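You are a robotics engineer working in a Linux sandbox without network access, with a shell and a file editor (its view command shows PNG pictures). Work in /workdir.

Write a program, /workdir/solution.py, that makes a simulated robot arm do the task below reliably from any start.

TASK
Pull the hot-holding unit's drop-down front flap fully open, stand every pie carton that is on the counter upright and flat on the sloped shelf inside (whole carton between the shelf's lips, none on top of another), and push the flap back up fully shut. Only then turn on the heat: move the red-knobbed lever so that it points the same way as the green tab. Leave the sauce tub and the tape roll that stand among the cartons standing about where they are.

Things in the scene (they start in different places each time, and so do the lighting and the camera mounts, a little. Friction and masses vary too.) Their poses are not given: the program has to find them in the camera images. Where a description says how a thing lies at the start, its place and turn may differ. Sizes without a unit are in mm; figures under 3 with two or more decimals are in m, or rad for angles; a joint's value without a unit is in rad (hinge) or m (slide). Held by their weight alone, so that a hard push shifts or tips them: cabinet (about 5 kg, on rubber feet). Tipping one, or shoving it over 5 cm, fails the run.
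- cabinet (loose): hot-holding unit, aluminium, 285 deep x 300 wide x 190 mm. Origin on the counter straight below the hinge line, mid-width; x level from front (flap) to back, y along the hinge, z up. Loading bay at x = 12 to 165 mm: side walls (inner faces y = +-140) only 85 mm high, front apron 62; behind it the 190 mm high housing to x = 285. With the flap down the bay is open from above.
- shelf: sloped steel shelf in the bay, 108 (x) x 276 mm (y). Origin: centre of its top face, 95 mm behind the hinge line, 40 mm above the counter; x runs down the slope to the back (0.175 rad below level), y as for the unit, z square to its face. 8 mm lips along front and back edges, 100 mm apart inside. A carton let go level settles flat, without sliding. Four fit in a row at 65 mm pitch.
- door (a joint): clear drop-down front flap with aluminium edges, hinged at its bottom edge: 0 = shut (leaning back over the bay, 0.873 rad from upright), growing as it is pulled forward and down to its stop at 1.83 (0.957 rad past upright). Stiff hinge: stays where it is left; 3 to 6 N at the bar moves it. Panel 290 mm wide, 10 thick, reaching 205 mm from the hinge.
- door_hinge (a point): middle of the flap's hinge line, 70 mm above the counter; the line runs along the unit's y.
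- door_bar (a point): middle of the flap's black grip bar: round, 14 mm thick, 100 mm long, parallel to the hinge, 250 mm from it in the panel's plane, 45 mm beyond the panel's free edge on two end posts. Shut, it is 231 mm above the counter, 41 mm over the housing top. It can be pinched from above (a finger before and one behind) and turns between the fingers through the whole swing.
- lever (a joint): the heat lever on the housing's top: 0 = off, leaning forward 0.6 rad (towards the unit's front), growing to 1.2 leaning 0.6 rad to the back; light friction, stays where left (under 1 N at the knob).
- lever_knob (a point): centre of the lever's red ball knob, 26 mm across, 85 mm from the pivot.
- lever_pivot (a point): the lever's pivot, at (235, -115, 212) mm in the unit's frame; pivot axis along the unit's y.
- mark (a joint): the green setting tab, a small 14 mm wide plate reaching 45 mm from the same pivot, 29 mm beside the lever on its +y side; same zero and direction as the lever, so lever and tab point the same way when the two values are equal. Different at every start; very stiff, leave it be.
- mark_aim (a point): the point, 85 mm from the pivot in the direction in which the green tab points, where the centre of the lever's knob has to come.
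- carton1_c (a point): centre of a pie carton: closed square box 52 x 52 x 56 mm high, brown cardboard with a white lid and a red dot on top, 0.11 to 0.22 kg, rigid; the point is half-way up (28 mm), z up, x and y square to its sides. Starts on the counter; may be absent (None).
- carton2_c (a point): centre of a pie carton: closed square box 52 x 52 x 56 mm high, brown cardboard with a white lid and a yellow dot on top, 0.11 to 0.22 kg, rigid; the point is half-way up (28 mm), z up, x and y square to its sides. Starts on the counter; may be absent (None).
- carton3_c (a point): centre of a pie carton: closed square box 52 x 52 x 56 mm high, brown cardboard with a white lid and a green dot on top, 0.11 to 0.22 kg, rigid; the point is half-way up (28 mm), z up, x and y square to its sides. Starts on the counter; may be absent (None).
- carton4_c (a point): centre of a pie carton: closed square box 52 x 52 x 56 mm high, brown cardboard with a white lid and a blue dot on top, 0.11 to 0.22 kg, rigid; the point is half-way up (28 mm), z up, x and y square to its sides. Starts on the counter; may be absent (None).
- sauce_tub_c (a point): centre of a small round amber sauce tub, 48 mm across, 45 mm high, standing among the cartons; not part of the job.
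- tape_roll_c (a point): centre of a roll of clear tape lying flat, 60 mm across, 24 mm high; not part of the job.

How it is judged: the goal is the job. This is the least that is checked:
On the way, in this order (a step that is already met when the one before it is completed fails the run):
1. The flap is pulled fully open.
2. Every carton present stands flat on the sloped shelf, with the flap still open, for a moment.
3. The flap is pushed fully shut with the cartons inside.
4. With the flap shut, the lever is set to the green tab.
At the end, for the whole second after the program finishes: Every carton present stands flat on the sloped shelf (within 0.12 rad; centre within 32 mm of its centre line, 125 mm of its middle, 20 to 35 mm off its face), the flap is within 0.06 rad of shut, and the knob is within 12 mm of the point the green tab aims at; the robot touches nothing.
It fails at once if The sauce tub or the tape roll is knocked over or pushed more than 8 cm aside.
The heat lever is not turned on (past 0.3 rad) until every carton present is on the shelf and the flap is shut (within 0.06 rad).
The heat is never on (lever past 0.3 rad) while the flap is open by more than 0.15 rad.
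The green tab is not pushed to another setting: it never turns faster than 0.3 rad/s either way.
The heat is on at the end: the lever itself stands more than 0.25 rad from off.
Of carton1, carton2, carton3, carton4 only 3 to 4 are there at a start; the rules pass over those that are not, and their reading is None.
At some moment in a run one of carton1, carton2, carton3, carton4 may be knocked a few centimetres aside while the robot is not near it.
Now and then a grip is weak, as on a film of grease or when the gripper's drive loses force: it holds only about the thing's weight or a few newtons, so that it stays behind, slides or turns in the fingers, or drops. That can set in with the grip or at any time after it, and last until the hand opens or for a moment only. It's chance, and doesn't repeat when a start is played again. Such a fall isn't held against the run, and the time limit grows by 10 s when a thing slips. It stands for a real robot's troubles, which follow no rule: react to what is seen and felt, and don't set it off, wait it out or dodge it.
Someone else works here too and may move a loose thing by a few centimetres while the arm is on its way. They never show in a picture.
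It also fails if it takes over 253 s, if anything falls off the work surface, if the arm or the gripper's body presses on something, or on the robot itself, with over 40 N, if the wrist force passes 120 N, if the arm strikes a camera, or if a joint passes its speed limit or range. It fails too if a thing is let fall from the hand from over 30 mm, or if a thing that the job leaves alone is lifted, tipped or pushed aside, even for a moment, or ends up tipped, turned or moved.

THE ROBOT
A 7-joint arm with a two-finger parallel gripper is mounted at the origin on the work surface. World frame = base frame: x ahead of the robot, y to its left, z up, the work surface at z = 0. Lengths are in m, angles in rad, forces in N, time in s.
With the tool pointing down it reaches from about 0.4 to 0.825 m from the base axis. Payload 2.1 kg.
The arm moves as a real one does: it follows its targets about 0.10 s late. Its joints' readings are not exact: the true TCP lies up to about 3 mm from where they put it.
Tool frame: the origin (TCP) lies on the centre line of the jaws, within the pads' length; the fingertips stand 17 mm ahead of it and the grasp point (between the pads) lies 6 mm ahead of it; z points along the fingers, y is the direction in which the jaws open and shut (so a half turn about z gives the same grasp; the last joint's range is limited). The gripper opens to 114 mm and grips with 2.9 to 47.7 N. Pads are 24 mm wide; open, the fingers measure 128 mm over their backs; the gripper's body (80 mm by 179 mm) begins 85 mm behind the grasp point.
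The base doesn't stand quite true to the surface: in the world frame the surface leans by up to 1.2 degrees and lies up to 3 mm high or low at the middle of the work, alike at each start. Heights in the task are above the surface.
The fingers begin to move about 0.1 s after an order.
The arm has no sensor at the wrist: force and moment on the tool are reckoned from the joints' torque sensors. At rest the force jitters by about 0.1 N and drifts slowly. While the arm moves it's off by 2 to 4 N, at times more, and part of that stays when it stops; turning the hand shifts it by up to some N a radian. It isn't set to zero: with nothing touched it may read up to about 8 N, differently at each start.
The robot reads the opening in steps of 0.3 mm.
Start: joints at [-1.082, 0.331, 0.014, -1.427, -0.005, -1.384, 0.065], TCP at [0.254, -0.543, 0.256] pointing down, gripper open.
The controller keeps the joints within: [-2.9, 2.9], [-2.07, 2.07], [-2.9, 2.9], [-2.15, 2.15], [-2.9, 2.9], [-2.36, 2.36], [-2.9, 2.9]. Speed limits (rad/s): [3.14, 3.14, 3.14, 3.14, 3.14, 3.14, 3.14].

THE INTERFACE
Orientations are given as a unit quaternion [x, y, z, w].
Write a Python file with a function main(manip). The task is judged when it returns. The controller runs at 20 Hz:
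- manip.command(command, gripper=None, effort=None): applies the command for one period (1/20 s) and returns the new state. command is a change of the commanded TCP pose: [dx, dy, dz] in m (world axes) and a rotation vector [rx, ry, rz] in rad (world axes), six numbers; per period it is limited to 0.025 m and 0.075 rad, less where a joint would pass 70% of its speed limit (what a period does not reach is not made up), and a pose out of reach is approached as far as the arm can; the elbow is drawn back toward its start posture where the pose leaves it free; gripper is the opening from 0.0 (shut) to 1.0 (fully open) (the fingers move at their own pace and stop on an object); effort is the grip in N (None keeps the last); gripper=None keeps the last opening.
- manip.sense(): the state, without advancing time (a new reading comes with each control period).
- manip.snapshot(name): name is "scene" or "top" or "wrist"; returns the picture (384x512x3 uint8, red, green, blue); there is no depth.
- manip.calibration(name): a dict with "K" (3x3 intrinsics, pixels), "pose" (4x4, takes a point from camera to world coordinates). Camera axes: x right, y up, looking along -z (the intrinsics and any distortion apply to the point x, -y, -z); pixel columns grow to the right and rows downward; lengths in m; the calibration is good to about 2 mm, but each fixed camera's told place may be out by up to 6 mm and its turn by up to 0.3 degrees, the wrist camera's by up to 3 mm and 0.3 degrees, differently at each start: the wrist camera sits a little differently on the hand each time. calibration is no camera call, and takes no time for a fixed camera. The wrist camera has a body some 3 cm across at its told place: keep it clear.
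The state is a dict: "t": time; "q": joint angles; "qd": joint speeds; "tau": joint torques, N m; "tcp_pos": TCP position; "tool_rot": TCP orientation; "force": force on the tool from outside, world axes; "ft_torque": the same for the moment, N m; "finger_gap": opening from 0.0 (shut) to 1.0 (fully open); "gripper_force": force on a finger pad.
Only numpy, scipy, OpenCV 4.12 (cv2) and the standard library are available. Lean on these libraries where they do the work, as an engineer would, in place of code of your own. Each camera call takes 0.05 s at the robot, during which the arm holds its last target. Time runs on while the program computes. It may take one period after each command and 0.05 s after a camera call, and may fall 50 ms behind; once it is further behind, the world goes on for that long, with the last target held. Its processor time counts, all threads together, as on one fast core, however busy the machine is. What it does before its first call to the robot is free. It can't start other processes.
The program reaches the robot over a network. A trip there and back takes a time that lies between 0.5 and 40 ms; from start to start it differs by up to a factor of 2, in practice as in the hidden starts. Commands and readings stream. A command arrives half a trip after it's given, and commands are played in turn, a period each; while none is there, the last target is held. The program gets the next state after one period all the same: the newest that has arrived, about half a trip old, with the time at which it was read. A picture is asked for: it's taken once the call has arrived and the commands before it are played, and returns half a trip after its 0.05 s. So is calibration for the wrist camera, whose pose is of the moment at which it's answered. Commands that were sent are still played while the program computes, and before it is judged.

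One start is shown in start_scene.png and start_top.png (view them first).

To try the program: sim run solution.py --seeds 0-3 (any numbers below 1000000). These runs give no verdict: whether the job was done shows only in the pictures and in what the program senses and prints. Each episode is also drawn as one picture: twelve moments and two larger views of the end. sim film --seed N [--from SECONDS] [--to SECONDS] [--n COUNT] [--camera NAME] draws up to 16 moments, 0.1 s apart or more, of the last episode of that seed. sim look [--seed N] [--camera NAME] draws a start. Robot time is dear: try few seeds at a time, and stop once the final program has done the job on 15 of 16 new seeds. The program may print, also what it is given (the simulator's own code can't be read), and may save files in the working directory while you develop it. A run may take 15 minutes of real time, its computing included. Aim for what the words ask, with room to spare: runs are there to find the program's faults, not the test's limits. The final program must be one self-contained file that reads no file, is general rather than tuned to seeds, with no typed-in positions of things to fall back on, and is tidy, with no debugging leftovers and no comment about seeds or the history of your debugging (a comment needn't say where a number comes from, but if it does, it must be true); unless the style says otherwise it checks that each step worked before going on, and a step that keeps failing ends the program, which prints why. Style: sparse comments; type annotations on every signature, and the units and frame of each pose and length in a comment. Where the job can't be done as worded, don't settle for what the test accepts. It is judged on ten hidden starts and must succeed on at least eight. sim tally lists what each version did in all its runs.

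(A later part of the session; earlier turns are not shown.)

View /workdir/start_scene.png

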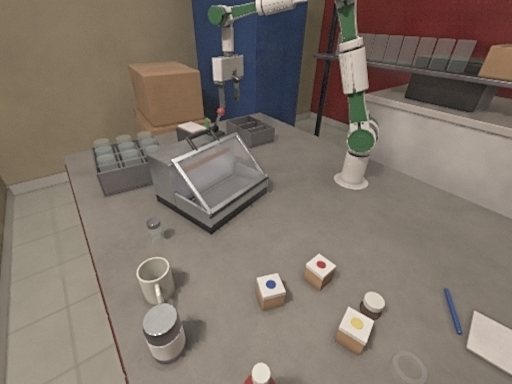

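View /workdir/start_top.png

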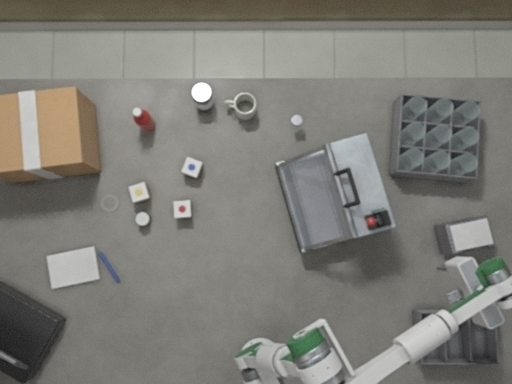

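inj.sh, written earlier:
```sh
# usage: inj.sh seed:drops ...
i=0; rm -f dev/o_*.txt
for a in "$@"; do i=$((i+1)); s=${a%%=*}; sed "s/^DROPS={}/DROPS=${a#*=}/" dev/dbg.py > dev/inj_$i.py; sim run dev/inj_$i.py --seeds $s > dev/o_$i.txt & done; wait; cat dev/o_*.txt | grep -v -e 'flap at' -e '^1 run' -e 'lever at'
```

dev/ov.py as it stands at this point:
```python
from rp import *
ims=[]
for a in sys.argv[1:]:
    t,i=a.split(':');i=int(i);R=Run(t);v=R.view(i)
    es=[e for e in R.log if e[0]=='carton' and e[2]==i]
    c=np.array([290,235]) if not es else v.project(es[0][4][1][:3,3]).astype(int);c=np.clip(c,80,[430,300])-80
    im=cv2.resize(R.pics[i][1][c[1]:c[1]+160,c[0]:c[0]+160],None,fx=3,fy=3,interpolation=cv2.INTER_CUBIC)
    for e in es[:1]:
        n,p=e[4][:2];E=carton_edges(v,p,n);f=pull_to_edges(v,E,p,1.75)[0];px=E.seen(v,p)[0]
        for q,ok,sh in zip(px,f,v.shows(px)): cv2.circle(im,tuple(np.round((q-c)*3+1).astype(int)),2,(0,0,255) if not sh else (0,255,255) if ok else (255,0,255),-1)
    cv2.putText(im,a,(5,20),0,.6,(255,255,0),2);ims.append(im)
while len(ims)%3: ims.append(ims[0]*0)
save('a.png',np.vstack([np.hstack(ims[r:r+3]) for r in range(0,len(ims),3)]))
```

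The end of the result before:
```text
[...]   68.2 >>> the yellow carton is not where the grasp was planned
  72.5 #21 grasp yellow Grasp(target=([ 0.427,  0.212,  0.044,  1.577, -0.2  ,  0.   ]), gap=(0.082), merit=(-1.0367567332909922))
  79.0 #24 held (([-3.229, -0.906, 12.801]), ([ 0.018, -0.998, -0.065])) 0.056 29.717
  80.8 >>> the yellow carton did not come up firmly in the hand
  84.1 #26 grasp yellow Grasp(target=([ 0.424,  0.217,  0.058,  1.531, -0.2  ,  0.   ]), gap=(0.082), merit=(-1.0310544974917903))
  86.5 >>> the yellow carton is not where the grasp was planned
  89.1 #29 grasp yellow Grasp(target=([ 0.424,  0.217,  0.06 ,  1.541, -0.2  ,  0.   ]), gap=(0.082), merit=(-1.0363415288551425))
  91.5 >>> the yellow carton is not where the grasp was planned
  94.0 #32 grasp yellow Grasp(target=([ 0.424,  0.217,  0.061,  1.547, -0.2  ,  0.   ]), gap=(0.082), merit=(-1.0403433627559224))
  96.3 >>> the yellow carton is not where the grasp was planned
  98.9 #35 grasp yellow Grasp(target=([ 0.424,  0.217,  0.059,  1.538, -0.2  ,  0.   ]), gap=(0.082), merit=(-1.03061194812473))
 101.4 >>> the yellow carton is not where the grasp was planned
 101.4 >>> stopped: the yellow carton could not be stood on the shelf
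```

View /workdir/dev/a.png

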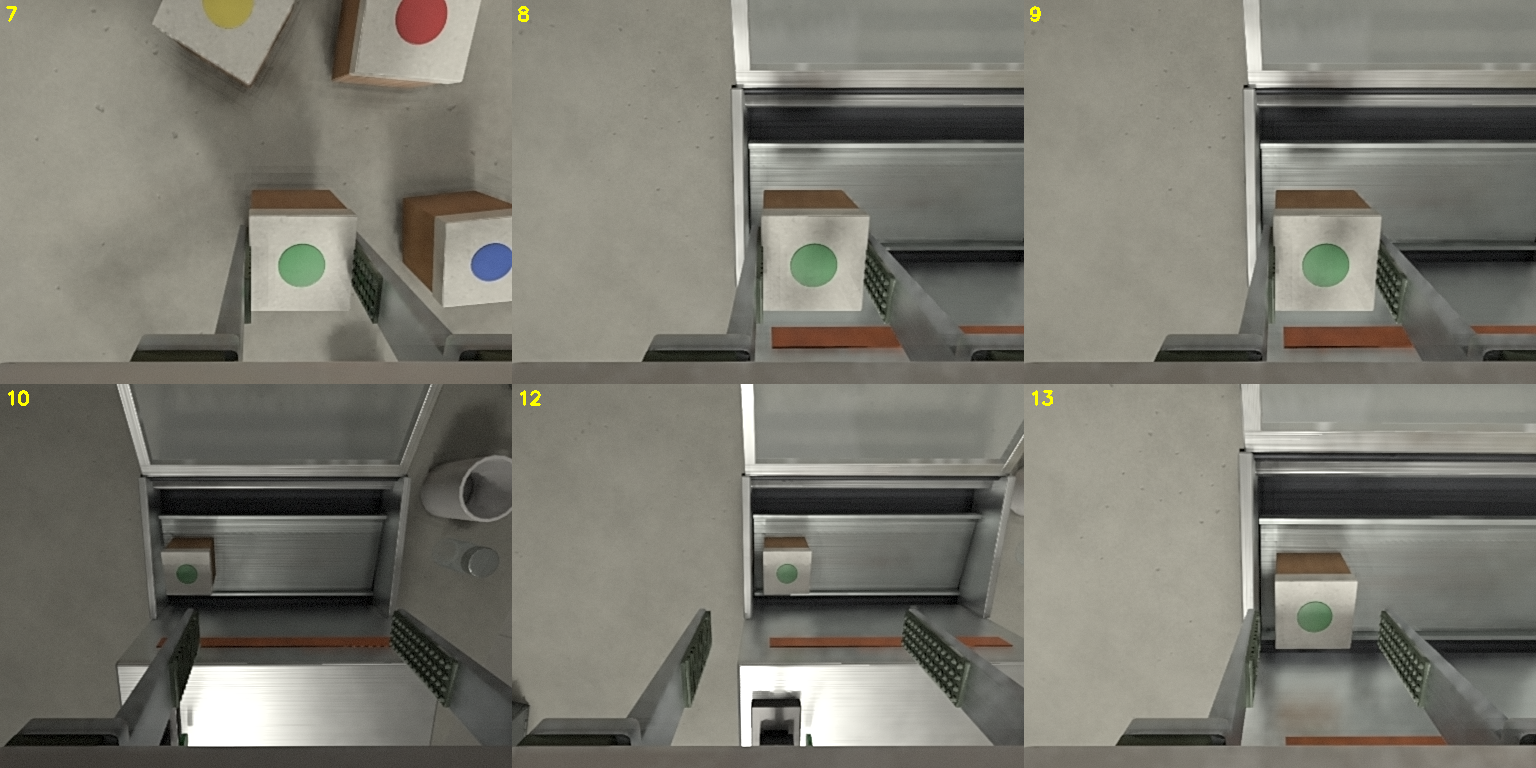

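```bash
cd /workdir/dev; grep -m2 -A1 'grasp green' logs/3e5f15.txt | cut -c1-200; grep -E '#(18|19|21|22|23|24|26|27) carton yellow' logs/5b751d.txt | cut -c1-110 | head -40; sed -i 's/for e in es\[:1\]:/for e in [max(es,key=lambda e:e[4][2]*e[4][3]*e[4][4])]:/; s/es=\[e for e in R.log if e\[0\]==.carton. and e\[2\]==i\]/nm=[e[4][0] for e in R.log if e[0]=="grasp" and e[2]<=i+1][-1];es=[e for e in R.log if e[0]=="carton" and e[2]==i and e[4][0]==nm]/; s/v.project(es\[0\]\[4\]\[1\]/v.project(max(es,key=lambda e:e[4][2]*e[4][3]*e[4][4])[4][1]/' ov.py; python3 ov.py 5b751d:18 5b751d:19 5b751d:26 5b751d:27 8840eb:22 8840eb:25 8840eb:27 8840eb:37 8840eb:38
```

View /workdir/dev/a.png

```text
  21.8 #4 grasp green Grasp(target=array([0.49 , 0.28 , 0.04 , 1.367, 0.   , 0.   ]), gap=np.float64(0.078), merit=np.float64(0.980985679762896))
  23.7 #5 carton green [489.5   280.559  25.032] [0.009 0.027 1.   ] 0.986 0.628 1.000
--
  41.1 #12 grasp green Grasp(target=array([ 0.483, -0.16 ,  0.093,  1.848,  0.   ,  0.   ]), gap=np.float64(0.071), merit=np.float64(0.3279828770616151))
  42.7 #13 carton green [ 483.241 -159.323   73.173] [ 0.044 -0.13   0.991] 0.959 0.652 1.000
  64.6 #18 carton yellow [425.384 220.856  38.387] [-0.999  0.031 -0.008] 0.727 0.440 1.000
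  68.2 #19 carton yellow [427.569 229.313  27.721] [-0.023  0.009  1.   ] 0.269 0.142 0.388
  68.2 #19 carton yellow [415.837 325.785  81.773] [-0.022  0.012  1.   ] 0.176 0.093 0.521
  68.2 #19 carton yellow [425.342 237.036  36.661] [-1.    -0.001 -0.007] 0.721 0.514 0.938
  72.5 #21 carton yellow [425.873 226.189  36.78 ] [-0.999  0.032 -0.017] 0.516 0.288 1.000
  72.5 #21 carton yellow [427.27  215.689  25.023] [-1.    -0.007 -0.02 ] 0.935 0.546 1.000
  72.5 #21 carton yellow [428.002 215.079  21.704] [-0.994 -0.064 -0.086] 0.871 0.462 0.988
  72.5 #21 carton yellow [428.131 217.898  23.932] [-0.998  0.033 -0.044] 0.871 0.443 1.000
  72.5 #21 carton yellow [426.906 214.135  23.93 ] [-0.994 -0.105 -0.02 ] 0.855 0.466 0.988
  72.5 #21 carton yellow [436.652 209.458  -6.351] [-0.005 -1.     0.008] 0.500 0.000 0.500
  72.5 #21 carton yellow [438.346 213.771  15.08 ] [ 1.    -0.006  0.009] 0.632 0.360 1.000
  72.5 #21 carton yellow [437.84  213.724  15.202] [ 1.     0.005 -0.008] 0.632 0.348 1.000
  72.5 #21 carton yellow [433.482 209.905  11.823] [-0.942 -0.334 -0.029] 0.492 0.000 0.821
  75.2 #22 carton yellow [425.375 215.404  20.461] [-1.     0.013  0.009] 0.738 0.402 1.000
  75.2 #22 carton yellow [423.607 216.365  25.833] [-0.998  0.027  0.06 ] 0.895 0.428 1.000
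  75.2 #22 carton yellow [434.767 215.505  20.435] [ 1.    -0.007 -0.017] 0.683 0.339 1.000
  75.2 #22 carton yellow [425.619 215.12   19.247] [-1.     0.005  0.012] 0.708 0.376 1.000
  75.2 #22 carton yellow [435.29  214.899  18.752] [ 1.    -0.008 -0.005] 0.683 0.354 1.000
  75.2 #22 carton yellow [423.18  216.776  26.966] [-0.997  0.043  0.063] 0.842 0.412 1.000
  75.2 #22 carton yellow [433.252 219.008  26.18 ] [-0.002  1.    -0.03 ] 0.421 0.250 0.500
  75.2 #22 carton yellow [433.204 219.142  26.808] [-0.012  0.999 -0.03 ] 0.421 0.250 0.500
  75.2 #22 carton yellow [433.1   211.133  27.38 ] [ 0.002 -1.    -0.019] 0.408 0.225 0.929
  77.5 #23 carton yellow [430.197 215.809  23.169] [-0.001  0.025  1.   ] 0.063 0.036 0.296
  77.5 #23 carton yellow [412.092 242.633 124.209] [-0.007  0.051  0.999] 0.200 0.108 1.000
  77.5 #23 carton yellow [420.81  216.784  28.301] [-0.99   0.041  0.137] 0.690 0.298 1.000
  77.5 #23 carton yellow [433.905 214.742  19.437] [ 0.999 -0.01  -0.041] 0.638 0.325 1.000
  77.5 #23 carton yellow [424.644 215.567  22.5  ] [-1.     0.012 -0.017] 0.894 0.422 1.000
  77.5 #23 carton yellow [424.322 215.446  22.521] [-1.     0.002  0.001] 0.924 0.436 1.000
  77.5 #23 carton yellow [433.341 211.1    28.074] [ 0.002 -1.    -0.   ] 0.370 0.254 0.939
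  77.5 #23 carton yellow [433.877 224.428   6.872] [ 0.008  0.999 -0.035] 0.500 0.000 1.000
  77.5 #23 carton yellow [433.936 214.701  19.387] [ 0.999 -0.007 -0.039] 0.638 0.326 1.000
  77.5 #23 carton yellow [429.008 207.2    19.34 ] [-0.326 -0.945  0.01 ] 0.292 0.207 0.869
  77.5 #23 carton yellow [428.161 219.855  24.38 ] [-0.196  0.979 -0.059] 0.361 0.131 0.726
  79.0 #24 carton yellow [424.429 214.743  38.314] [-1.     0.008  0.004] 0.773 0.367 1.000
  79.0 #24 carton yellow [422.069 211.317  48.847] [-0.997  0.031  0.068] 0.862 0.473 1.000
  79.0 #24 carton yellow [422.381 214.533  46.372] [-0.998  0.028  0.059] 0.816 0.403 1.000
  79.0 #24 carton yellow [421.971 213.936  45.959] [-0.997  0.031  0.075] 0.776 0.406 1.000
  84.1 #26 carton yellow [424.292 220.573  39.845] [-0.999  0.04  -0.013] 0.947 0.459 1.000
  86.5 #27 carton yellow [424.476 215.872  25.05 ] [-0.999  0.028 -0.015] 0.922 0.478 1.000
```

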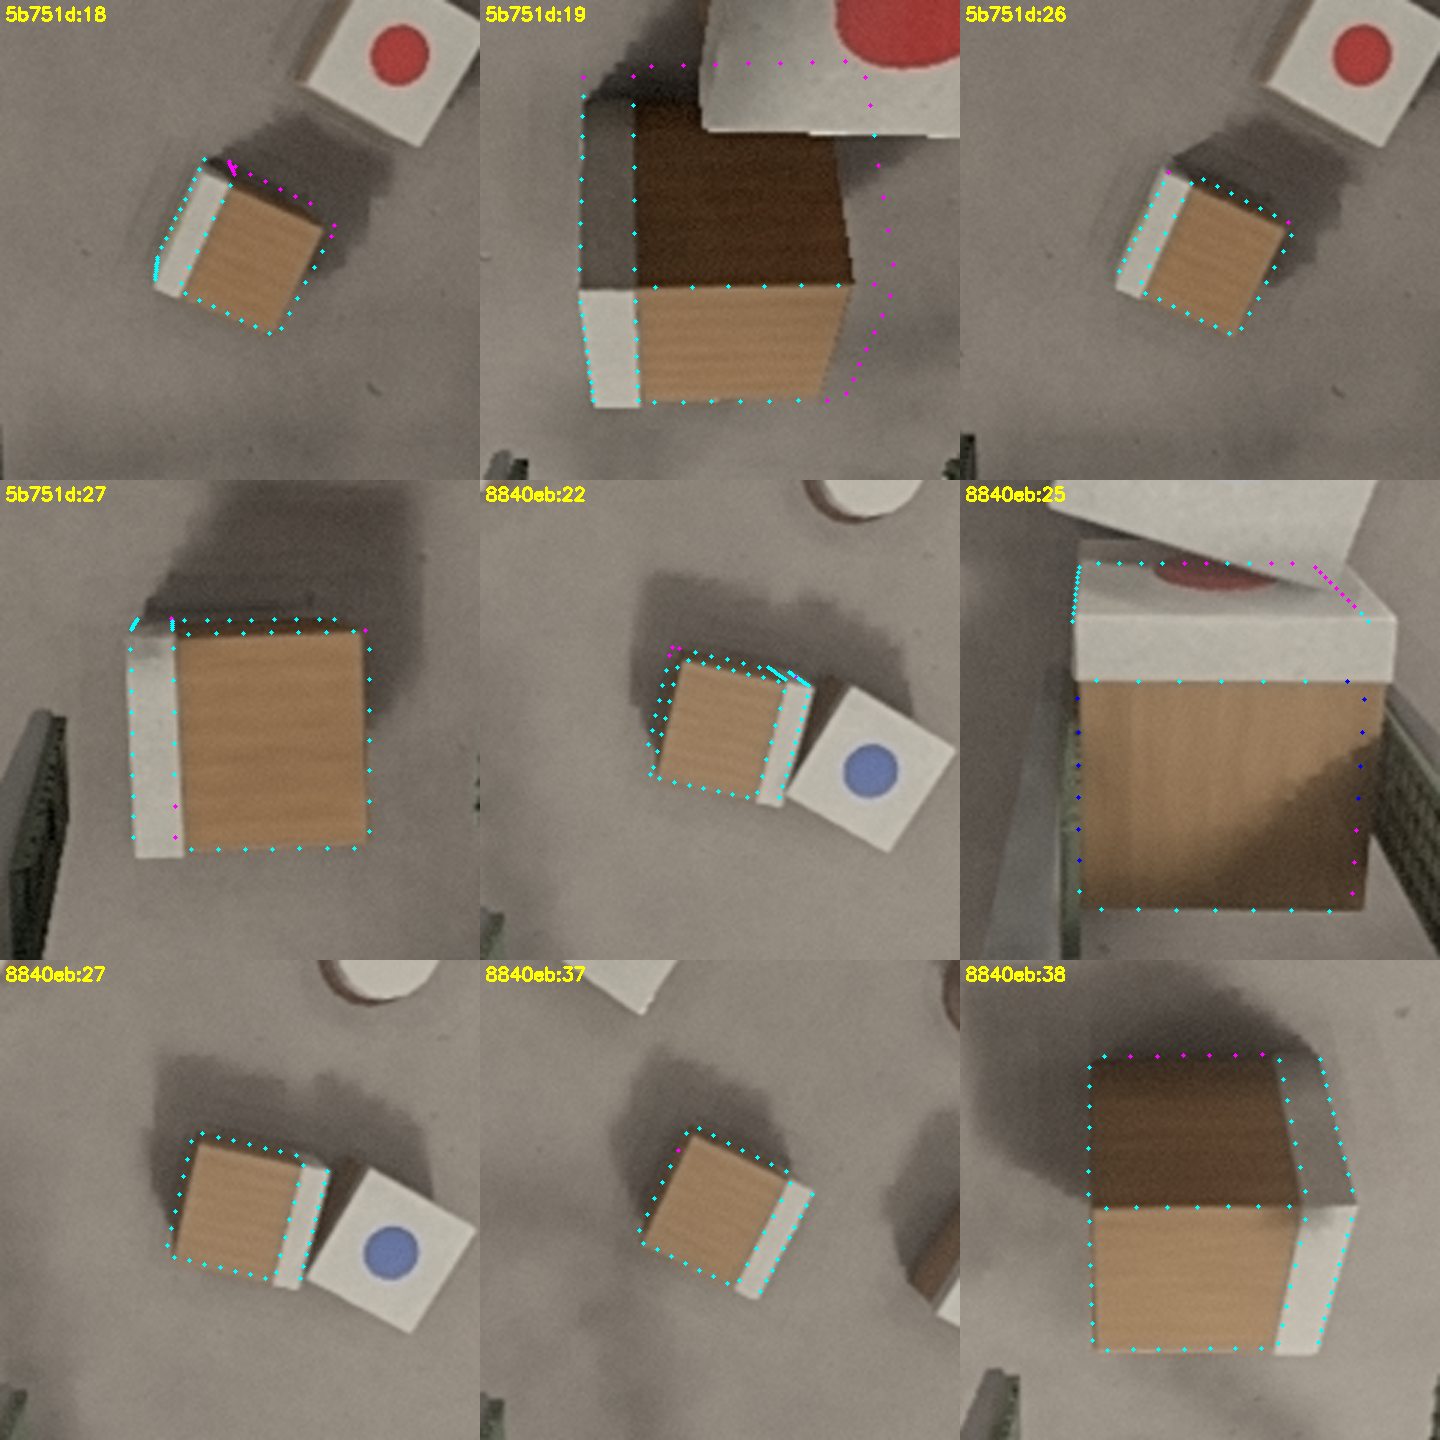

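```bash
cd /workdir/dev && ls && wc -l part1.py part2.py && cat part1.py
```

```bash
cd /workdir/dev && sed -n 1,420p part2.py
```

```bash
cd /workdir/dev && sed -n '421,$p' part2.py; cat build.py hook.py rp.py inj.sh
```

```text
a.png
b.png
ba.py
ba2.py
build.py
c.png
dbg.py
hook.py
inj.sh
inj_1.py
inj_2.py
inj_3.py
inj_4.py
inj_a.py
inj_b.py
inj_c.py
inj_d.py
kin.py
logs
looks
m0.png
m1.png
o_1.txt
o_2.txt
o_3.txt
o_4.txt
ov.py
p0.pkl
p0.py
p1.pkl
p1.py
p2.pkl
p2.py
part1.py
part1_v1.py
part2.py
part2_v1.py
program.py
rp.py
show.py
t.py
t10.py
t2.py
t3.py
t4.py
t5.py
t6.py
t7.py
t8.py
t9.py
u.py
uv.py
x.npy
  681 part1.py
  684 part2.py
 1365 total
"""Load the pie cartons into the hot-holding unit, shut its flap and set its heat lever.

Lengths are in m, angles in rad, forces in N. A pose is a 4x4 matrix into the frame named beside it.
Frames: world (robot base), unit (on the counter below the hinge, x to the back, y along the hinge),
tool (TCP, z along the fingers, y across the jaws), carton (centre, z through the lid).
"""
from copy import copy
from dataclasses import dataclass, replace
from itertools import combinations, product
from typing import Any, Callable, Iterable, Optional, Sequence

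import cv2
import numpy as np
from scipy.optimize import least_squares
from scipy.spatial.distance import cdist
from scipy.spatial.transform import Rotation

Array = np.ndarray
X, Y, Z = np.eye(3)

# The unit: m in the unit frame, rad.
HINGE = np.array([0.0, 0.0, 0.070])
FLAP_LEAN, FLAP_OPEN = 0.873, 1.83
BAR_REACH, BAR_RADIUS = 0.250, 0.007
PIVOT = np.array([0.235, -0.115, 0.212])
LEVER_LEAN, LEVER_RANGE = 0.6, 1.2
KNOB_REACH, KNOB_RADIUS = 0.085, 0.013
TAB_Y, TAB_REACH = -0.086, 0.045
SHELF_CENTRE, SHELF_SLOPE = np.array([0.095, 0.0, 0.040]), 0.175
LIP_HALF_GAP, WALL_Y = 0.050, 0.140
SOLIDS = np.array([[[0.169, -0.146, 0.0], [0.281, 0.146, 0.186]],  # boxes that hide edges: low and high corner
                   [[0.014, 0.142, 0.0], [0.165, 0.148, 0.083]],
                   [[0.014, -0.148, 0.0], [0.165, -0.142, 0.083]]])

# A carton: m in the carton frame.
HALF, LID_HALF = np.array([0.026, 0.026, 0.028]), np.array([0.0269, 0.0269, 0.0285])
LID_DEPTH, DOT_RADIUS, DOT_HEIGHT = 0.010, 0.0116, 0.030

# The hand: m in the tool frame.
FULL_GAP, FINGERTIP, FINGER_THICKNESS, PAD_HALF_WIDTH = 0.114, 0.017, 0.008, 0.012
BODY_BOX = ((-0.040, 0.040), (-0.090, 0.090), (-0.190, -0.079))
CAMERA_BOX = ((0.06, 0.10), (-0.045, -0.005), (-0.18, -0.14))
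WRIST_BOX = ((-0.04, 0.04), (-0.04, 0.04), (-0.33, -0.21))
CARRIAGE_ROW = 335  # the gripper fills the wrist picture from this pixel row down

# The arm: shoulder in m in the world; m from it to the elbow, on to the wrist, and on to the TCP.
SHOULDER, UPPER_ARM, FOREARM, HAND_LENGTH = np.array([0.0, 0.0, 0.214]), 0.475, 0.452, 0.323
PERIOD, TURN_SPEED = 0.05, 1.1  # s, rad/s

# TCP places, m in the unit frame: TRAVEL clears the open flap with a carton in hand, HIGH clears it at any angle.
TRAVEL, HIGH, SEAT_X = 0.29, 0.42, 0.093
BAY_VIEWPOINT, LEVER_VIEWPOINT = (0.095, 0.0, TRAVEL), (0.215, -0.04, 0.35)
# Turns of the hand from the unit's x. In the bay only jaws that open sideways keep the body off the housing.
JAWS_FORE_AND_AFT, JAWS_SIDEWAYS = np.pi / 2, np.pi
# Leans of the hand that fit in the bay, and the steepest that clears the counter.
BAY_LEANS, MOST_LEAN = (-0.1, 0.6), 0.9
# m: TCP short of a carton's centre and of the knob's, carton above its seat, jaws before a pinch.
CARTON_GRIP, KNOB_GRIP, HOVER, PINCH_GAP = 0.018, 0.008, 0.085, 0.048
LEAST_GAP = 0.010  # m between cartons on the shelf, for a finger
CARTON_EFFORT, MOST_EFFORT, STOP_FORCE = 30.0, 47.0, 12.0
TRIES = 4

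# RGB weights that are higher on the inner side of an edge; ANY takes a step of either sign.
ANY, DARK = np.zeros(3), np.full(3, -1 / 3)
RED, GREEN, BLUE = 1.5 * np.eye(3) - 0.5
BROWN = np.array([0.55, 0.0, -1.0])
DOTS = {"red": RED, "yellow": -BLUE, "green": GREEN, "blue": BLUE}
HUES = {"red": (-27, 17), "yellow": (30, 80), "green": (85, 175), "blue": (185, 265), "brown": (12, 42)}  # degrees
FIXED, FLAP, LEVER = range(3)


class Failure(Exception):
    """A step that could not be completed."""


def make_pose(position: Sequence[float], rotation: Rotation) -> Array:
    pose = np.eye(4)
    pose[:3, :3], pose[:3, 3] = rotation.as_matrix(), position
    return pose


def transform(pose: Array, points: Any) -> Array:
    return np.asarray(points) @ pose[:3, :3].T + pose[:3, 3]


def normalised(vectors: Array) -> Array:
    return vectors / (np.linalg.norm(vectors, axis=-1, keepdims=True) + 1e-12)


def swung(angle: float) -> Array:
    """Direction in the unit frame that leans `angle` from upright to the back."""
    return np.array([np.sin(angle), 0.0, np.cos(angle)])


def box_corners(low: Sequence[float], high: Sequence[float]) -> Array:
    return np.array(list(product(*zip(low, high))))


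def grid(*spans: Sequence[float], step: float) -> Array:
    """Points at most `step` apart that fill a box, given as (low, high) along each axis."""
    axes = [np.linspace(low, high, int(np.ceil(abs(high - low) / step - 1e-9)) + 1) for low, high in spans]
    return np.stack(np.meshgrid(*axes), axis=-1).reshape(-1, len(spans))


def box_skin(spans: Any, step: float) -> Array:
    points = grid(*spans, step=step)
    return points[np.isclose(points[:, :, None], spans).any(axis=(1, 2))]


def turned(angle: float, axis: Array) -> Array:
    """A pure turn as a pose."""
    return make_pose(np.zeros(3), Rotation.from_rotvec(angle * axis))


def shifted(pose: Array, shift: Array) -> Array:
    moved = pose.copy()
    moved[:3, 3] += shift
    return moved


class View:
    """A picture with its camera; `pose` is camera to world."""

    def __init__(self, picture: Array, intrinsics: Array, pose: Array) -> None:
        self.rgb = cv2.GaussianBlur(picture.astype(np.float32), (0, 0), 0.7)
        self.focal, self.centre = intrinsics[0, 0], intrinsics[:2, 2]
        self.pose, self.eye = pose, pose[:3, 3]
        self.hidden = np.zeros(picture.shape[:2], np.uint8)
        neutral = np.median(self.rgb[::4, ::4].reshape(-1, 3), axis=0)
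        balanced = self.rgb * (neutral.mean() / neutral) / 255
        self.hue, self.saturation, self.value = cv2.split(cv2.cvtColor(balanced, cv2.COLOR_RGB2HSV))

    def project(self, points: Array) -> Array:
        """Pixels of points (m, world)."""
        local = (points - self.eye) @ self.pose[:3, :3]
        return self.centre + self.focal * local[..., :2] * [1, -1] / np.maximum(-local[..., 2:], 1e-3)

    def rays(self, pixels: Array) -> Array:
        """World directions through pixels, scaled to a depth of 1 m."""
        flat = (np.asarray(pixels) - self.centre) / self.focal * [1, -1]
        return flat @ self.pose[:3, :2].T - self.pose[:3, 2]

    def on_plane(self, pixels: Array, point: Array, normal: Array = Z) -> Array:
        """Where the pixels' rays meet a plane (m, world)."""
        rays = self.rays(pixels)
        return self.eye + rays * ((point - self.eye) @ normal / (rays @ normal))[..., None]

    def outline(self, points: Array) -> Array:
        """Mask of the convex hull of points (m, world)."""
        mask = np.zeros_like(self.hidden)
        return cv2.fillConvexPoly(mask, cv2.convexHull(np.round(self.project(points)).astype(np.int32)), 1)

    def without(self, shapes: Iterable[Array]) -> "View":
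        """The same view with the convex hull of each set of points (m, world) masked."""
        masked = copy(self)
        for points in shapes:
            masked.hidden = masked.hidden | self.outline(points)
        return masked

    def shows(self, pixels: Array) -> Array:
        return sample(1 - self.hidden, pixels.reshape(-1, 1, 2)).reshape(pixels.shape[:-1]) > 0

    def spots(self, name: str, saturations: Sequence[float], least_area: int) -> list[Array]:
        """The pixels of each region of a colour, cut out at each of several saturations."""
        low, high = HUES[name]
        near = ((self.hue - low) % 360 < high - low) & (self.value > 0.1) & (self.hidden == 0)
        return [spot for least in saturations for spot in blobs((near & (self.saturation > least)).astype(np.uint8), least_area)]


def sample(image: Array, pixels: Array, border: int = cv2.BORDER_CONSTANT) -> Array:
    return cv2.remap(image, pixels.astype(np.float32), None, cv2.INTER_LINEAR, borderMode=border)


def blobs(mask: Array, least_area: int) -> list[Array]:
    """The pixels of each connected region."""
    count, labels, stats, _ = cv2.connectedComponentsWithStats(mask)
    regions = []
    for label in range(1, count):
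        left, top, width, height, area = stats[label]
        if area >= least_area:
            regions.append(np.argwhere(labels[top:top + height, left:left + width] == label)[:, ::-1] + [left, top])
    return regions


@dataclass
class Edges:
    """Points on a model's edges (m, the model's frame), with directions along and into the shape."""
    point: Array
    along: Array
    inward: Array
    tint: Array
    part: Array

    @staticmethod
    def line(start: Any, end: Any, inward: Any = Z, tint: Array = ANY, part: int = FIXED, count: int = 10) -> "Edges":
        start, end = np.asarray(start), np.asarray(end)
        along, inward, tint = (np.tile(v, (count, 1)) for v in (normalised(end - start), inward, tint))
        points = start + np.linspace(0.08, 0.92, count)[:, None] * (end - start)
        return Edges(points, along, inward, tint, np.full(count, part))

    @staticmethod
    def circle(centre: Array, axis: Array, radius: float, tint: Array, part: int = FIXED, count: int = 20) -> "Edges":
        first = normalised(np.cross(axis, [0.8, 0.6, 0.0]))
        turn = np.linspace(0, 2 * np.pi, count, endpoint=False)[:, None]
        out = np.cos(turn) * first + np.sin(turn) * np.cross(axis, first)
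        return Edges(centre + radius * out, np.cross(axis, out), -out, np.tile(tint, (count, 1)), np.full(count, part))

    @staticmethod
    def join(pieces: Iterable["Edges"]) -> "Edges":
        return Edges(*(np.concatenate(columns) for columns in zip(*(vars(piece).values() for piece in pieces))))

    def select(self, keep: Array) -> "Edges":
        return Edges(*(column[keep] for column in vars(self).values()))

    def seen(self, view: View, pose: Array) -> tuple[Array, Array]:
        """Pixels and inward normals in the picture, for the model at `pose` (world)."""
        pixels, ahead, inside = (view.project(transform(pose, self.point + 1e-3 * step))
                                 for step in (0, self.along, self.inward))
        normals = normalised(ahead - pixels)[:, ::-1] * [1, -1]
        return pixels, normals * np.where(np.sum(normals * (inside - pixels), axis=1) < 0, -1, 1)[:, None]

    def contrast(self, image: Array, pixels: Array, across: Array) -> Array:
        """Step in the picture over each edge; `pixels` holds one row of edge points per trial."""
        step = sample(image, pixels + across, cv2.BORDER_REPLICATE) - sample(image, pixels - across, cv2.BORDER_REPLICATE)
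        return np.where(self.tint.any(axis=1), np.einsum("tnc,nc->tn", step, self.tint), np.abs(step.mean(axis=2)))


def match(view: View, edges: Edges, pose: Array, reach: float, shifts: Optional[Array] = None) -> Array:
    """Agreement (-1 to 1) of edges with the picture, to within `reach` pixels, for each shift (m, world)."""
    pixels, normals = edges.seen(view, pose)
    shown = view.shows(pixels)
    if shown.sum() < 8:
        return np.zeros(1 if shifts is None else len(shifts))
    edges = edges.select(shown)
    points = transform(pose, edges.point)[None]
    pixels = view.project(points if shifts is None else points + shifts[:, None])
    return np.tanh(edges.contrast(view.rgb, pixels, reach * normals[shown]) / 40).mean(axis=1)


def pull_to_edges(view: View, edges: Edges, pose: Array, reach: float) -> tuple[Array, Array, Array, float]:
    """Per model point: found or not, the strongest edge within `reach` pixels, its normal; and the share found."""
    pixels, normals = edges.seen(view, pose)
    offsets = np.arange(-reach, reach + 0.01, 0.25)
    trials = pixels + offsets[:, None, None] * normals
    contrast = edges.contrast(view.rgb, trials, 0.75 * normals)
    best = np.argmax(contrast * (1 - 0.3 * (offsets[:, None] / reach) ** 2), axis=0)
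    index, shown = np.arange(len(pixels)), view.shows(pixels)
    found = shown & (contrast[best, index] > 5) & (best > 0) & (best < len(offsets) - 1)
    return found, trials[best, index], normals, found.sum() / max(shown.sum(), 12)


def nudged(pose: Array, change: Array) -> Array:
    """`pose` shifted by change[:3] (m) and turned about its origin by change[3:6] (rad), both in world axes."""
    return make_pose(pose[:3, 3] + change[:3], Rotation.from_rotvec(change[3:6]) * Rotation.from_matrix(pose[:3, :3]))


def align(view: View, edges_at: Callable[[Array], Edges], pose: Array, spread: Array,
          reaches: Sequence[float]) -> tuple[Array, float]:
    """Fit a change of pose and of any joints (expected size `spread`); also returns the share of edges found."""
    change = np.zeros(len(spread))
    for reach in reaches:
        edges = edges_at(change)
        found, targets, normals, _ = pull_to_edges(view, edges, nudged(pose, change), reach)
        edges, targets, normals, start = edges.select(found), targets[found], normals[found], change

        def misfit(trial: Array) -> Array:
            points = edges.point.copy()
            for part, origin, turn in zip((FLAP, LEVER), (HINGE, PIVOT), (trial - start)[6:] * [-1, 1][:len(trial) - 6]):
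                moving = edges.part == part
                points[moving] += turn * np.cross(Y, points[moving] - origin)
            error = np.sum((view.project(transform(nudged(pose, trial), points)) - targets) * normals, axis=1)
            scale = max(0.6, reach / 4)
            return np.r_[np.sign(error) * scale * np.sqrt(np.log1p((error / scale) ** 2)), trial / spread]

        change = least_squares(misfit, change, x_scale=spread, max_nfev=6, ftol=1e-3).x
    return change, pull_to_edges(view, edges_at(change), nudged(pose, change), 1.75)[3]


@dataclass
class Unit:
    pose: Array  # unit to world
    flap: float
    lever: float

    @property
    def yaw(self) -> float:
        return float(np.arctan2(self.pose[1, 0], self.pose[0, 0]))

    @property
    def shelf(self) -> Array:
        """Shelf to world."""
        return self.pose @ make_pose(SHELF_CENTRE, Rotation.from_rotvec(SHELF_SLOPE * Y))

    def to_world(self, points: Any) -> Array:
        return transform(self.pose, points)

    def from_world(self, points: Any) -> Array:
        return transform(np.linalg.inv(self.pose), points)

    def changed(self, change: Array) -> "Unit":
        return Unit(nudged(self.pose, change), self.flap + change[6], self.lever + change[7])


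def bar_at(flap: float) -> Array:
    """Middle of the grip bar (m, unit frame)."""
    return HINGE + BAR_REACH * swung(FLAP_LEAN - flap)


def knob_at(lever: float) -> Array:
    """Centre of the knob (m, unit frame)."""
    return PIVOT + KNOB_REACH * swung(lever - LEVER_LEAN)


def rod_edges(start: Array, end: Array, radius: float, eye: Array, count: int) -> list[Edges]:
< truncated lines 371-483 >
...054, 0.006, np.linspace(-0.15, 0.15, 7), 4.0)[1]):
        for rise in (-0.012, -0.006, 0.0, 0.006, 0.012) if overview else (0.0,):
            lifted = replace(start, pose=shifted(start.pose, rise * Z))
            fits.append(best_shift(view, lifted, 0.008, 0.002, np.linspace(-0.025, 0.025, 3), 2.0))
    fits = [refined(start) for _, start in sorted(fits, key=lambda fit: -fit[0])[:4]]
    _, share, fit = max(fits, key=lambda fit: fit[0])
    if overview:
        _, share, fit = refined(with_joints_found(view, fit))
    DEBUG('unit', view, fit, [(round(float(a),2),round(float(b),2)) for a,b,_ in fits]+[round(float(share),2)])
    if not overview:
        fit = replace(fit, flap=unit.flap, lever=unit.lever)
    return fit if share > 0.8 and -0.04 < fit.flap < FLAP_OPEN + 0.04 else None


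def tab_setting(view: View, unit: Unit) -> Optional[float]:
    """The lever value at which the green tab stands."""
    hub = np.array([PIVOT[0], TAB_Y, PIVOT[2]])
    shifts = grid((-0.0015, 0.0015), (0, 0), (-0.001, 0.001), step=0.0005) @ unit.pose[:3, :3].T
    values, scores = np.arange(0.0, LEVER_RANGE + 0.05, 0.01), []
    for value in values:
        out, side = swung(value - LEVER_LEAN), swung(value - LEVER_LEAN + np.pi / 2)
        rim = Edges.circle(hub, Y, 0.011, GREEN)
        flanks = [Edges.line(hub + 0.007 * s + 0.012 * out, hub + 0.007 * s + TAB_REACH * out, -s, GREEN, count=14)
                  for s in (side, -side)]
        edges = Edges.join([rim.select(rim.inward @ out > -0.5), *flanks])
        scores.append(match(view, edges, unit.pose, 2.5, shifts).max())
    peak = np.maximum(np.array(scores) - 0.93 * max(scores), 0.0)
    DEBUG('tab', view, peak @ values / peak.sum(), max(scores), np.median(scores))
    return float(peak @ values / peak.sum()) if max(scores) > max(0.06, 1.4 * np.median(scores)) else None


def carton_corners(pose: Array, margin: float = 0.0) -> Array:
    return transform(pose, box_corners(-HALF - margin, HALF + margin))


def carton_edges(view: View, pose: Array, name: str) -> Edges:
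    """Outline, lid seam and dot of a carton at `pose` (world)."""
    eye = transform(np.linalg.inv(pose), view.eye)
    sliver = 3 * (eye @ eye) / view.focal / (2 * HALF[2])  # an eye nearer a face's plane sees under 3 pixels of it
    faces = [(axis * sign, sign * axis @ eye - axis @ HALF > sliver) for axis in (X, Y, Z) for sign in (1, -1)]
    pieces = []
    for (first, first_shown), (second, second_shown) in combinations(faces, 2):
        corner, along, crease = first + second, np.cross(first, second), first_shown and second_shown
        if not along.any() or not (first_shown or second_shown) or (crease and (corner[2] > 0 or faces[4][1])):
            continue
        if corner[2] > 0:
            pieces.append(Edges.line((corner - along) * LID_HALF, (corner + along) * LID_HALF, -corner, count=10))
        else:
            ends = [np.minimum((corner + s * along) * HALF, LID_HALF - LID_DEPTH * Z) for s in (-1, 1)]
            length = np.linalg.norm(np.subtract(*view.project(transform(pose, ends))))
            pieces.append(Edges.line(*ends, -corner, ANY if crease else BROWN, count=int(np.clip(length / 5, 1, 7))))
    for normal, shown in faces[:4]:
        if shown:
            middle, along = (normal + Z) * LID_HALF - LID_DEPTH * Z, np.cross(normal, Z) * LID_HALF
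            pieces.append(Edges.line(middle - along, middle + along, -Z, BROWN, count=7))
    if normalised(eye - DOT_HEIGHT * Z)[2] > 0.3:
        pieces.append(Edges.circle(DOT_HEIGHT * Z, Z, DOT_RADIUS, DOTS[name]))
    return Edges.join(pieces)


def colour_agreement(view: View, pose: Array) -> float:
    """How well the cardboard and the lid of a carton at `pose` (world) fall on brown and on colourless pixels (0 to 1)."""
    eye = transform(np.linalg.inv(pose), view.eye)
    brown, white = [np.empty((0, 3))], [np.empty((0, 3))]
    for normal in (X, -X, Y, -Y, Z, -Z):
        if normalised(eye - normal * HALF) @ normal > 0.25:
            points = np.unique(grid(*[(-0.021, 0.021)] * 3, step=0.007) * (normal == 0), axis=0) + normal * HALF
            brown.append(points[points[:, 2] < 0.015])
            lid = points[(points[:, 2] > 0.02) & (np.hypot(*points[:, :2].T) > 0.016)]
            rim = view.project(transform(pose, [normal * HALF + depth * Z for depth in (HALF[2] - LID_DEPTH, HALF[2])]))
            if normal[2] or np.linalg.norm(rim[1] - rim[0]) > 6.5:  # colour bleeds over a narrower strip
                white.append(np.maximum(lid, [-1.0, -1.0, HALF[2] - LID_DEPTH / 2]))
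    shares = []
    for points, coloured in ((np.concatenate(brown), True), (np.concatenate(white), False)):
        pixels = view.project(transform(pose, points))
        pixels = pixels[view.shows(pixels)] if len(pixels) else pixels
        if len(pixels) > 3:
            shares.append(np.mean((sample(view.saturation, pixels[None]) > 0.22) == coloured))
    return float(np.mean(shares)) if shares else 0.0


def fit_carton(view: View, name: str, trials: Sequence[Array], slack: float, finalists: int,
               plausibility: Callable[[Array], float] = lambda pose: 1.0) -> Optional[Array]:
    """Refine the likeliest trial poses (world), each good to about `slack` m; None if no fit is convincing."""
    shifts = grid(*[(-slack, slack)] * 3, step=0.003)
    ranked = []
    for trial in trials:
        scores = match(view, carton_edges(view, trial, name), trial, 2.5, shifts)
        ranked.append((scores.max() * plausibility(trial), shifted(trial, shifts[scores.argmax()])))
    best, best_score = None, 0.3
    for _, start in sorted(ranked, key=lambda entry: -entry[0])[:finalists]:
        change, share = align(view, lambda c: carton_edges(view, nudged(start, c), name), start,
                              np.array([0.01, 0.01, 0.01, 0.06, 0.06, 0.1]), (5, 3, 2))
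        pose = nudged(start, change)
        score = match(view, carton_edges(view, pose, name), pose, 1.5)[0] * plausibility(pose)
        colours = colour_agreement(view, pose)
        DEBUG('carton', view, name, pose, share, score, colours)
        if share > 0.72 and colours > 0.75 and score * share * colours > best_score:
            best, best_score = pose, score * share * colours
    return best


def find_dots(view: View, name: str) -> list[tuple[Array, float]]:
    """Round spots of a colour with no colour round them: centre (pixels) and, by their size, depth (m)."""
    dots = []
    turn = np.linspace(0, 2 * np.pi, 24, endpoint=False)
    for spot in view.spots(name, (0.12, 0.25, 0.4), 10):
        strength = view.saturation[spot[:, 1], spot[:, 0]]
        spot = spot[strength > 0.5 * np.percentile(strength, 80)]
        centre = spot.mean(axis=0)
        if len(spot) < 10 or any(np.linalg.norm(centre - other) < 3 for other, _ in dots):
            continue
        variances, axes = np.linalg.eigh(np.cov(spot.T))
        radii = 2 * np.sqrt(np.abs(variances))
        ring = (centre + 1.75 * (np.c_[np.cos(turn), np.sin(turn)] * radii) @ axes.T)[None]
        plain = sample(view.saturation, ring) < max(0.2, 0.6 * np.median(strength))
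        if radii[0] > 0.5 * radii[1] and len(spot) > 0.85 * np.pi * radii.prod() and plain.mean() > 0.7:
            dots.append((centre, view.focal * DOT_RADIUS / radii[1]))
    return dots


def standing(dot: Array, support: Array) -> list[Array]:
    """Poses (world) at every turn of a carton that stands square to `support` with its dot at `dot` (m, world)."""
    upright = shifted(support, dot - transform(support, DOT_HEIGHT * Z))
    return [upright @ turned(yaw, Z) for yaw in np.arange(-np.pi / 4, np.pi / 4, 0.06)]


def over_unit(unit: Unit, point: Array) -> bool:
    """Whether a point (m, world) lies over the unit's body, hinge included."""
    x, y, _ = unit.from_world(point)
    return -0.04 < x < 0.3 and abs(y) < 0.16


def spot_cartons(view: View, unit: Unit) -> dict[str, Array]:
    """Rough poses (world) of the cartons that stand on the counter, from the top picture."""
    lid = Edges.join(Edges.line((side + Z - np.cross(side, Z)) * LID_HALF, (side + Z + np.cross(side, Z)) * LID_HALF,
                                -side, -DARK) for side in (X, Y, -X, -Y))
    cartons = {}
    for name in DOTS:
        best = 0.55
        for centre, depth in find_dots(view, name):
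            dot = view.on_plane(centre, unit.to_world((HALF[2] + DOT_HEIGHT) * Z))
            if over_unit(unit, dot) or not 0.65 < depth / np.linalg.norm(dot - view.eye) < 1.6:
                continue
            for pose in standing(dot, unit.pose):
                score = match(view, lid, pose, 1.2)[0]
                if score > best:
                    cartons[name], best = pose, score
        DEBUG('spot', view, name, best)
    return cartons


def find_standing(view: View, name: str, unit: Unit) -> Optional[Array]:
    """Pose (world) of a more or less upright carton on the counter or in the bay, from a wrist picture."""
    for centre, depth in find_dots(view, name):
        dot = view.eye + depth * view.rays(centre)
        if not -0.02 < unit.from_world(dot)[2] < 0.17:
            continue
        support = unit.shelf if over_unit(unit, dot) else unit.pose
        resting = view.on_plane(centre, transform(support, (HALF[2] + DOT_HEIGHT) * Z), support[:3, 2])
        for guess in (resting, dot):
            pose = fit_carton(view, name, standing(guess, support), 0.0, 1)
            if pose is not None:
                return pose
    return None


def height_over(support: Array, carton: Array) -> float:
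    """Height (m) of a carton's lowest corner over the xy plane of `support`; both poses in the world."""
    return carton_corners(np.linalg.inv(support) @ carton)[:, 2].min()


def find_fallen(view: View, name: str, unit: Unit) -> Optional[Array]:
    """Pose (world) of a carton lying any way up, from its brown faces; other cartons must be masked in the view."""
    view = view.without([unit.to_world(box_corners((0.160, -0.125, 0.135), (0.166, 0.125, 0.168)))])  # the heater
    flap = unit.pose @ shifted(turned(FLAP_LEAN - FLAP_OPEN + np.pi / 2, Y), HINGE + 0.006 * Z)
    normals = np.array([X, -X, Y, -Y, -Z])
    middles = normals * HALF - LID_DEPTH / 2 * np.outer([1, 1, 1, 1, 0], Z)
    areas = 2 * HALF[0] * np.array([2 * HALF[2] - LID_DEPTH] * 4 + [2 * HALF[0]])
    rests = [turned(yaw, Z) @ turned(tip, Y) for tip, span in ((0.0, 0.5), (np.pi / 2, 2.0), (np.pi, 0.5))
             for yaw in np.arange(0, span * np.pi, np.pi / 20)]

    def support_of(pose: Array) -> Array:
        x, y, z = unit.from_world(pose[:3, 3])
        return unit.pose if abs(y) > 0.16 or not -0.2 < x < 0.2 or (x < 0 and z < 0.06) else flap if x < 0.02 else unit.shelf

    def plausibility(pose: Array) -> float:
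        support = support_of(pose)
        height, flat = height_over(support, pose), np.abs(support[:3, 2] @ pose[:3, :3]).max() > np.cos(0.12)
        return 0.0 if height < -0.01 else 1.0 if flat and height < 0.01 else 0.85

    trials = []
    for spot in view.spots("brown", (0.25, 0.38), 300):
        ray = view.rays(spot.mean(axis=0))
        x, y, _ = unit.from_world(view.on_plane(spot.mean(axis=0), unit.to_world(0.1 * Z)))
        propped = -0.2 < x < 0.2 and abs(y) < 0.17
        for slope, rest in product((0.0, SHELF_SLOPE, 0.4, 0.61, -0.25, -0.5) if propped else (0.0,), rests):
            pose = unit.pose @ turned(slope, Y) @ rest
            shown = areas * np.maximum(-normals @ pose[:3, :3].T @ ray, 0.0)
            depth = view.focal * np.sqrt(shown.sum() / len(spot))
            pose[:3, 3] = view.eye + depth * ray - pose[:3, :3] @ (shown @ middles) / (shown.sum() + 1e-9)
            support = support_of(pose)
            fall = -height_over(support, pose) / (ray @ support[:3, 2])
            if abs(fall) < 0.15 * depth:
                trials.append(shifted(pose, fall * ray))
            if propped and 0.01 < fall < 0.09:
                trials.append(pose)
    return fit_carton(view, name, trials, 0.003, 8, plausibility)


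def open_flap_points(unit: Unit) -> Array:
    """Points (m, world) that cover the top of the open flap and its handle."""
    frame = unit.pose @ shifted(turned(FLAP_LEAN - FLAP_OPEN, Y), HINGE)
    return transform(frame, np.r_[grid((0.006, 0.006), (-0.148, 0.148), (0.0, 0.207), step=0.008),
                                  grid((0.007, 0.007), (-0.057, 0.057), (0.207, 0.258), step=0.008)])


def unit_tops(unit: Unit) -> Array:
    """Points (m, world) that cover the open unit seen from above."""
    fixed = [grid((0.165, 0.285), (-0.15, 0.15), (0.19, 0.19), step=0.008),
             grid((0.17, 0.25), (-0.13, -0.08), (0.30, 0.30), step=0.008),
             grid((0.0, 0.022), (-0.15, 0.15), (0.07, 0.07), step=0.006)]
    fixed += [grid((0.012, 0.165), (y, y), (0.085, 0.085), step=0.004) for y in (-0.15, -WALL_Y, WALL_Y, 0.15)]
    shelf = transform(unit.shelf, grid((-0.054, 0.054), (-0.138, 0.138), (0.005, 0.005), step=0.008))
    return np.concatenate([unit.to_world(np.concatenate(fixed)), shelf, open_flap_points(unit)])


def carton_skin(pose: Array) -> Array:
    """Points (m, in the frame of `pose`) on a carton's faces."""
    return transform(pose, box_skin(np.c_[-HALF, HALF], 0.007))


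def low_clutter(view: View, unit: Unit, place: Array) -> Array:
    """Points (m, world) on the white lids that stand within reach of the hand round `place` (m, world)."""
    view = view.without([open_flap_points(unit), unit.to_world(box_corners((-0.01, -0.16, 0.0), (0.29, 0.16, 0.19)))])
    near = view.outline(place + box_corners((-0.13, -0.13, 0.0), (0.13, 0.13, 0.0))) & (1 - view.hidden)
    if not near.any():
        return np.empty((0, 3))
    white = near & (view.value > 1.2 * np.median(view.value[near > 0])) & (view.saturation < 0.25)
    pixels = np.argwhere(cv2.morphologyEx(white, cv2.MORPH_OPEN, np.ones((3, 3), np.uint8)))[:, ::-1]
    points = view.on_plane(pixels, unit.to_world(0.047 * Z), unit.pose[:3, 2])
    return np.unique(np.round(points / 0.002), axis=0) * 0.002


def tall_clutter(view: View, unit: Unit, cartons: Iterable[Array]) -> Array:
    """Points (m, world) over things larger than the sauce tub: jars and mugs (pale), bottles and boxes (coloured)."""
    counter = np.maximum(cv2.medianBlur((view.value * 255).astype(np.uint8), 81) / 255, np.median(view.value))
    known = [unit.to_world(box_corners((-0.02, -0.17, 0.0), (0.3, 0.17, 0.19)))]
    free = 1 - view.without(known + [carton_corners(carton, 0.007) for carton in cartons]).hidden
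    tub_pixels = np.pi * (0.024 * view.focal / view.eye[2]) ** 2
    points = [np.empty((0, 3))]
    for things, size, height in ((view.value > 1.2 * counter, 1.6, 0.12), (view.saturation > 0.2, 1.1, 0.2)):
        for spot in blobs(cv2.morphologyEx(things & free, cv2.MORPH_OPEN, np.ones((3, 3), np.uint8)), int(size * tub_pixels)):
            points.append(view.on_plane(spot[::3], unit.to_world(0.11 * Z)) + (height - 0.11) * Z)
    return np.concatenate(points)
```

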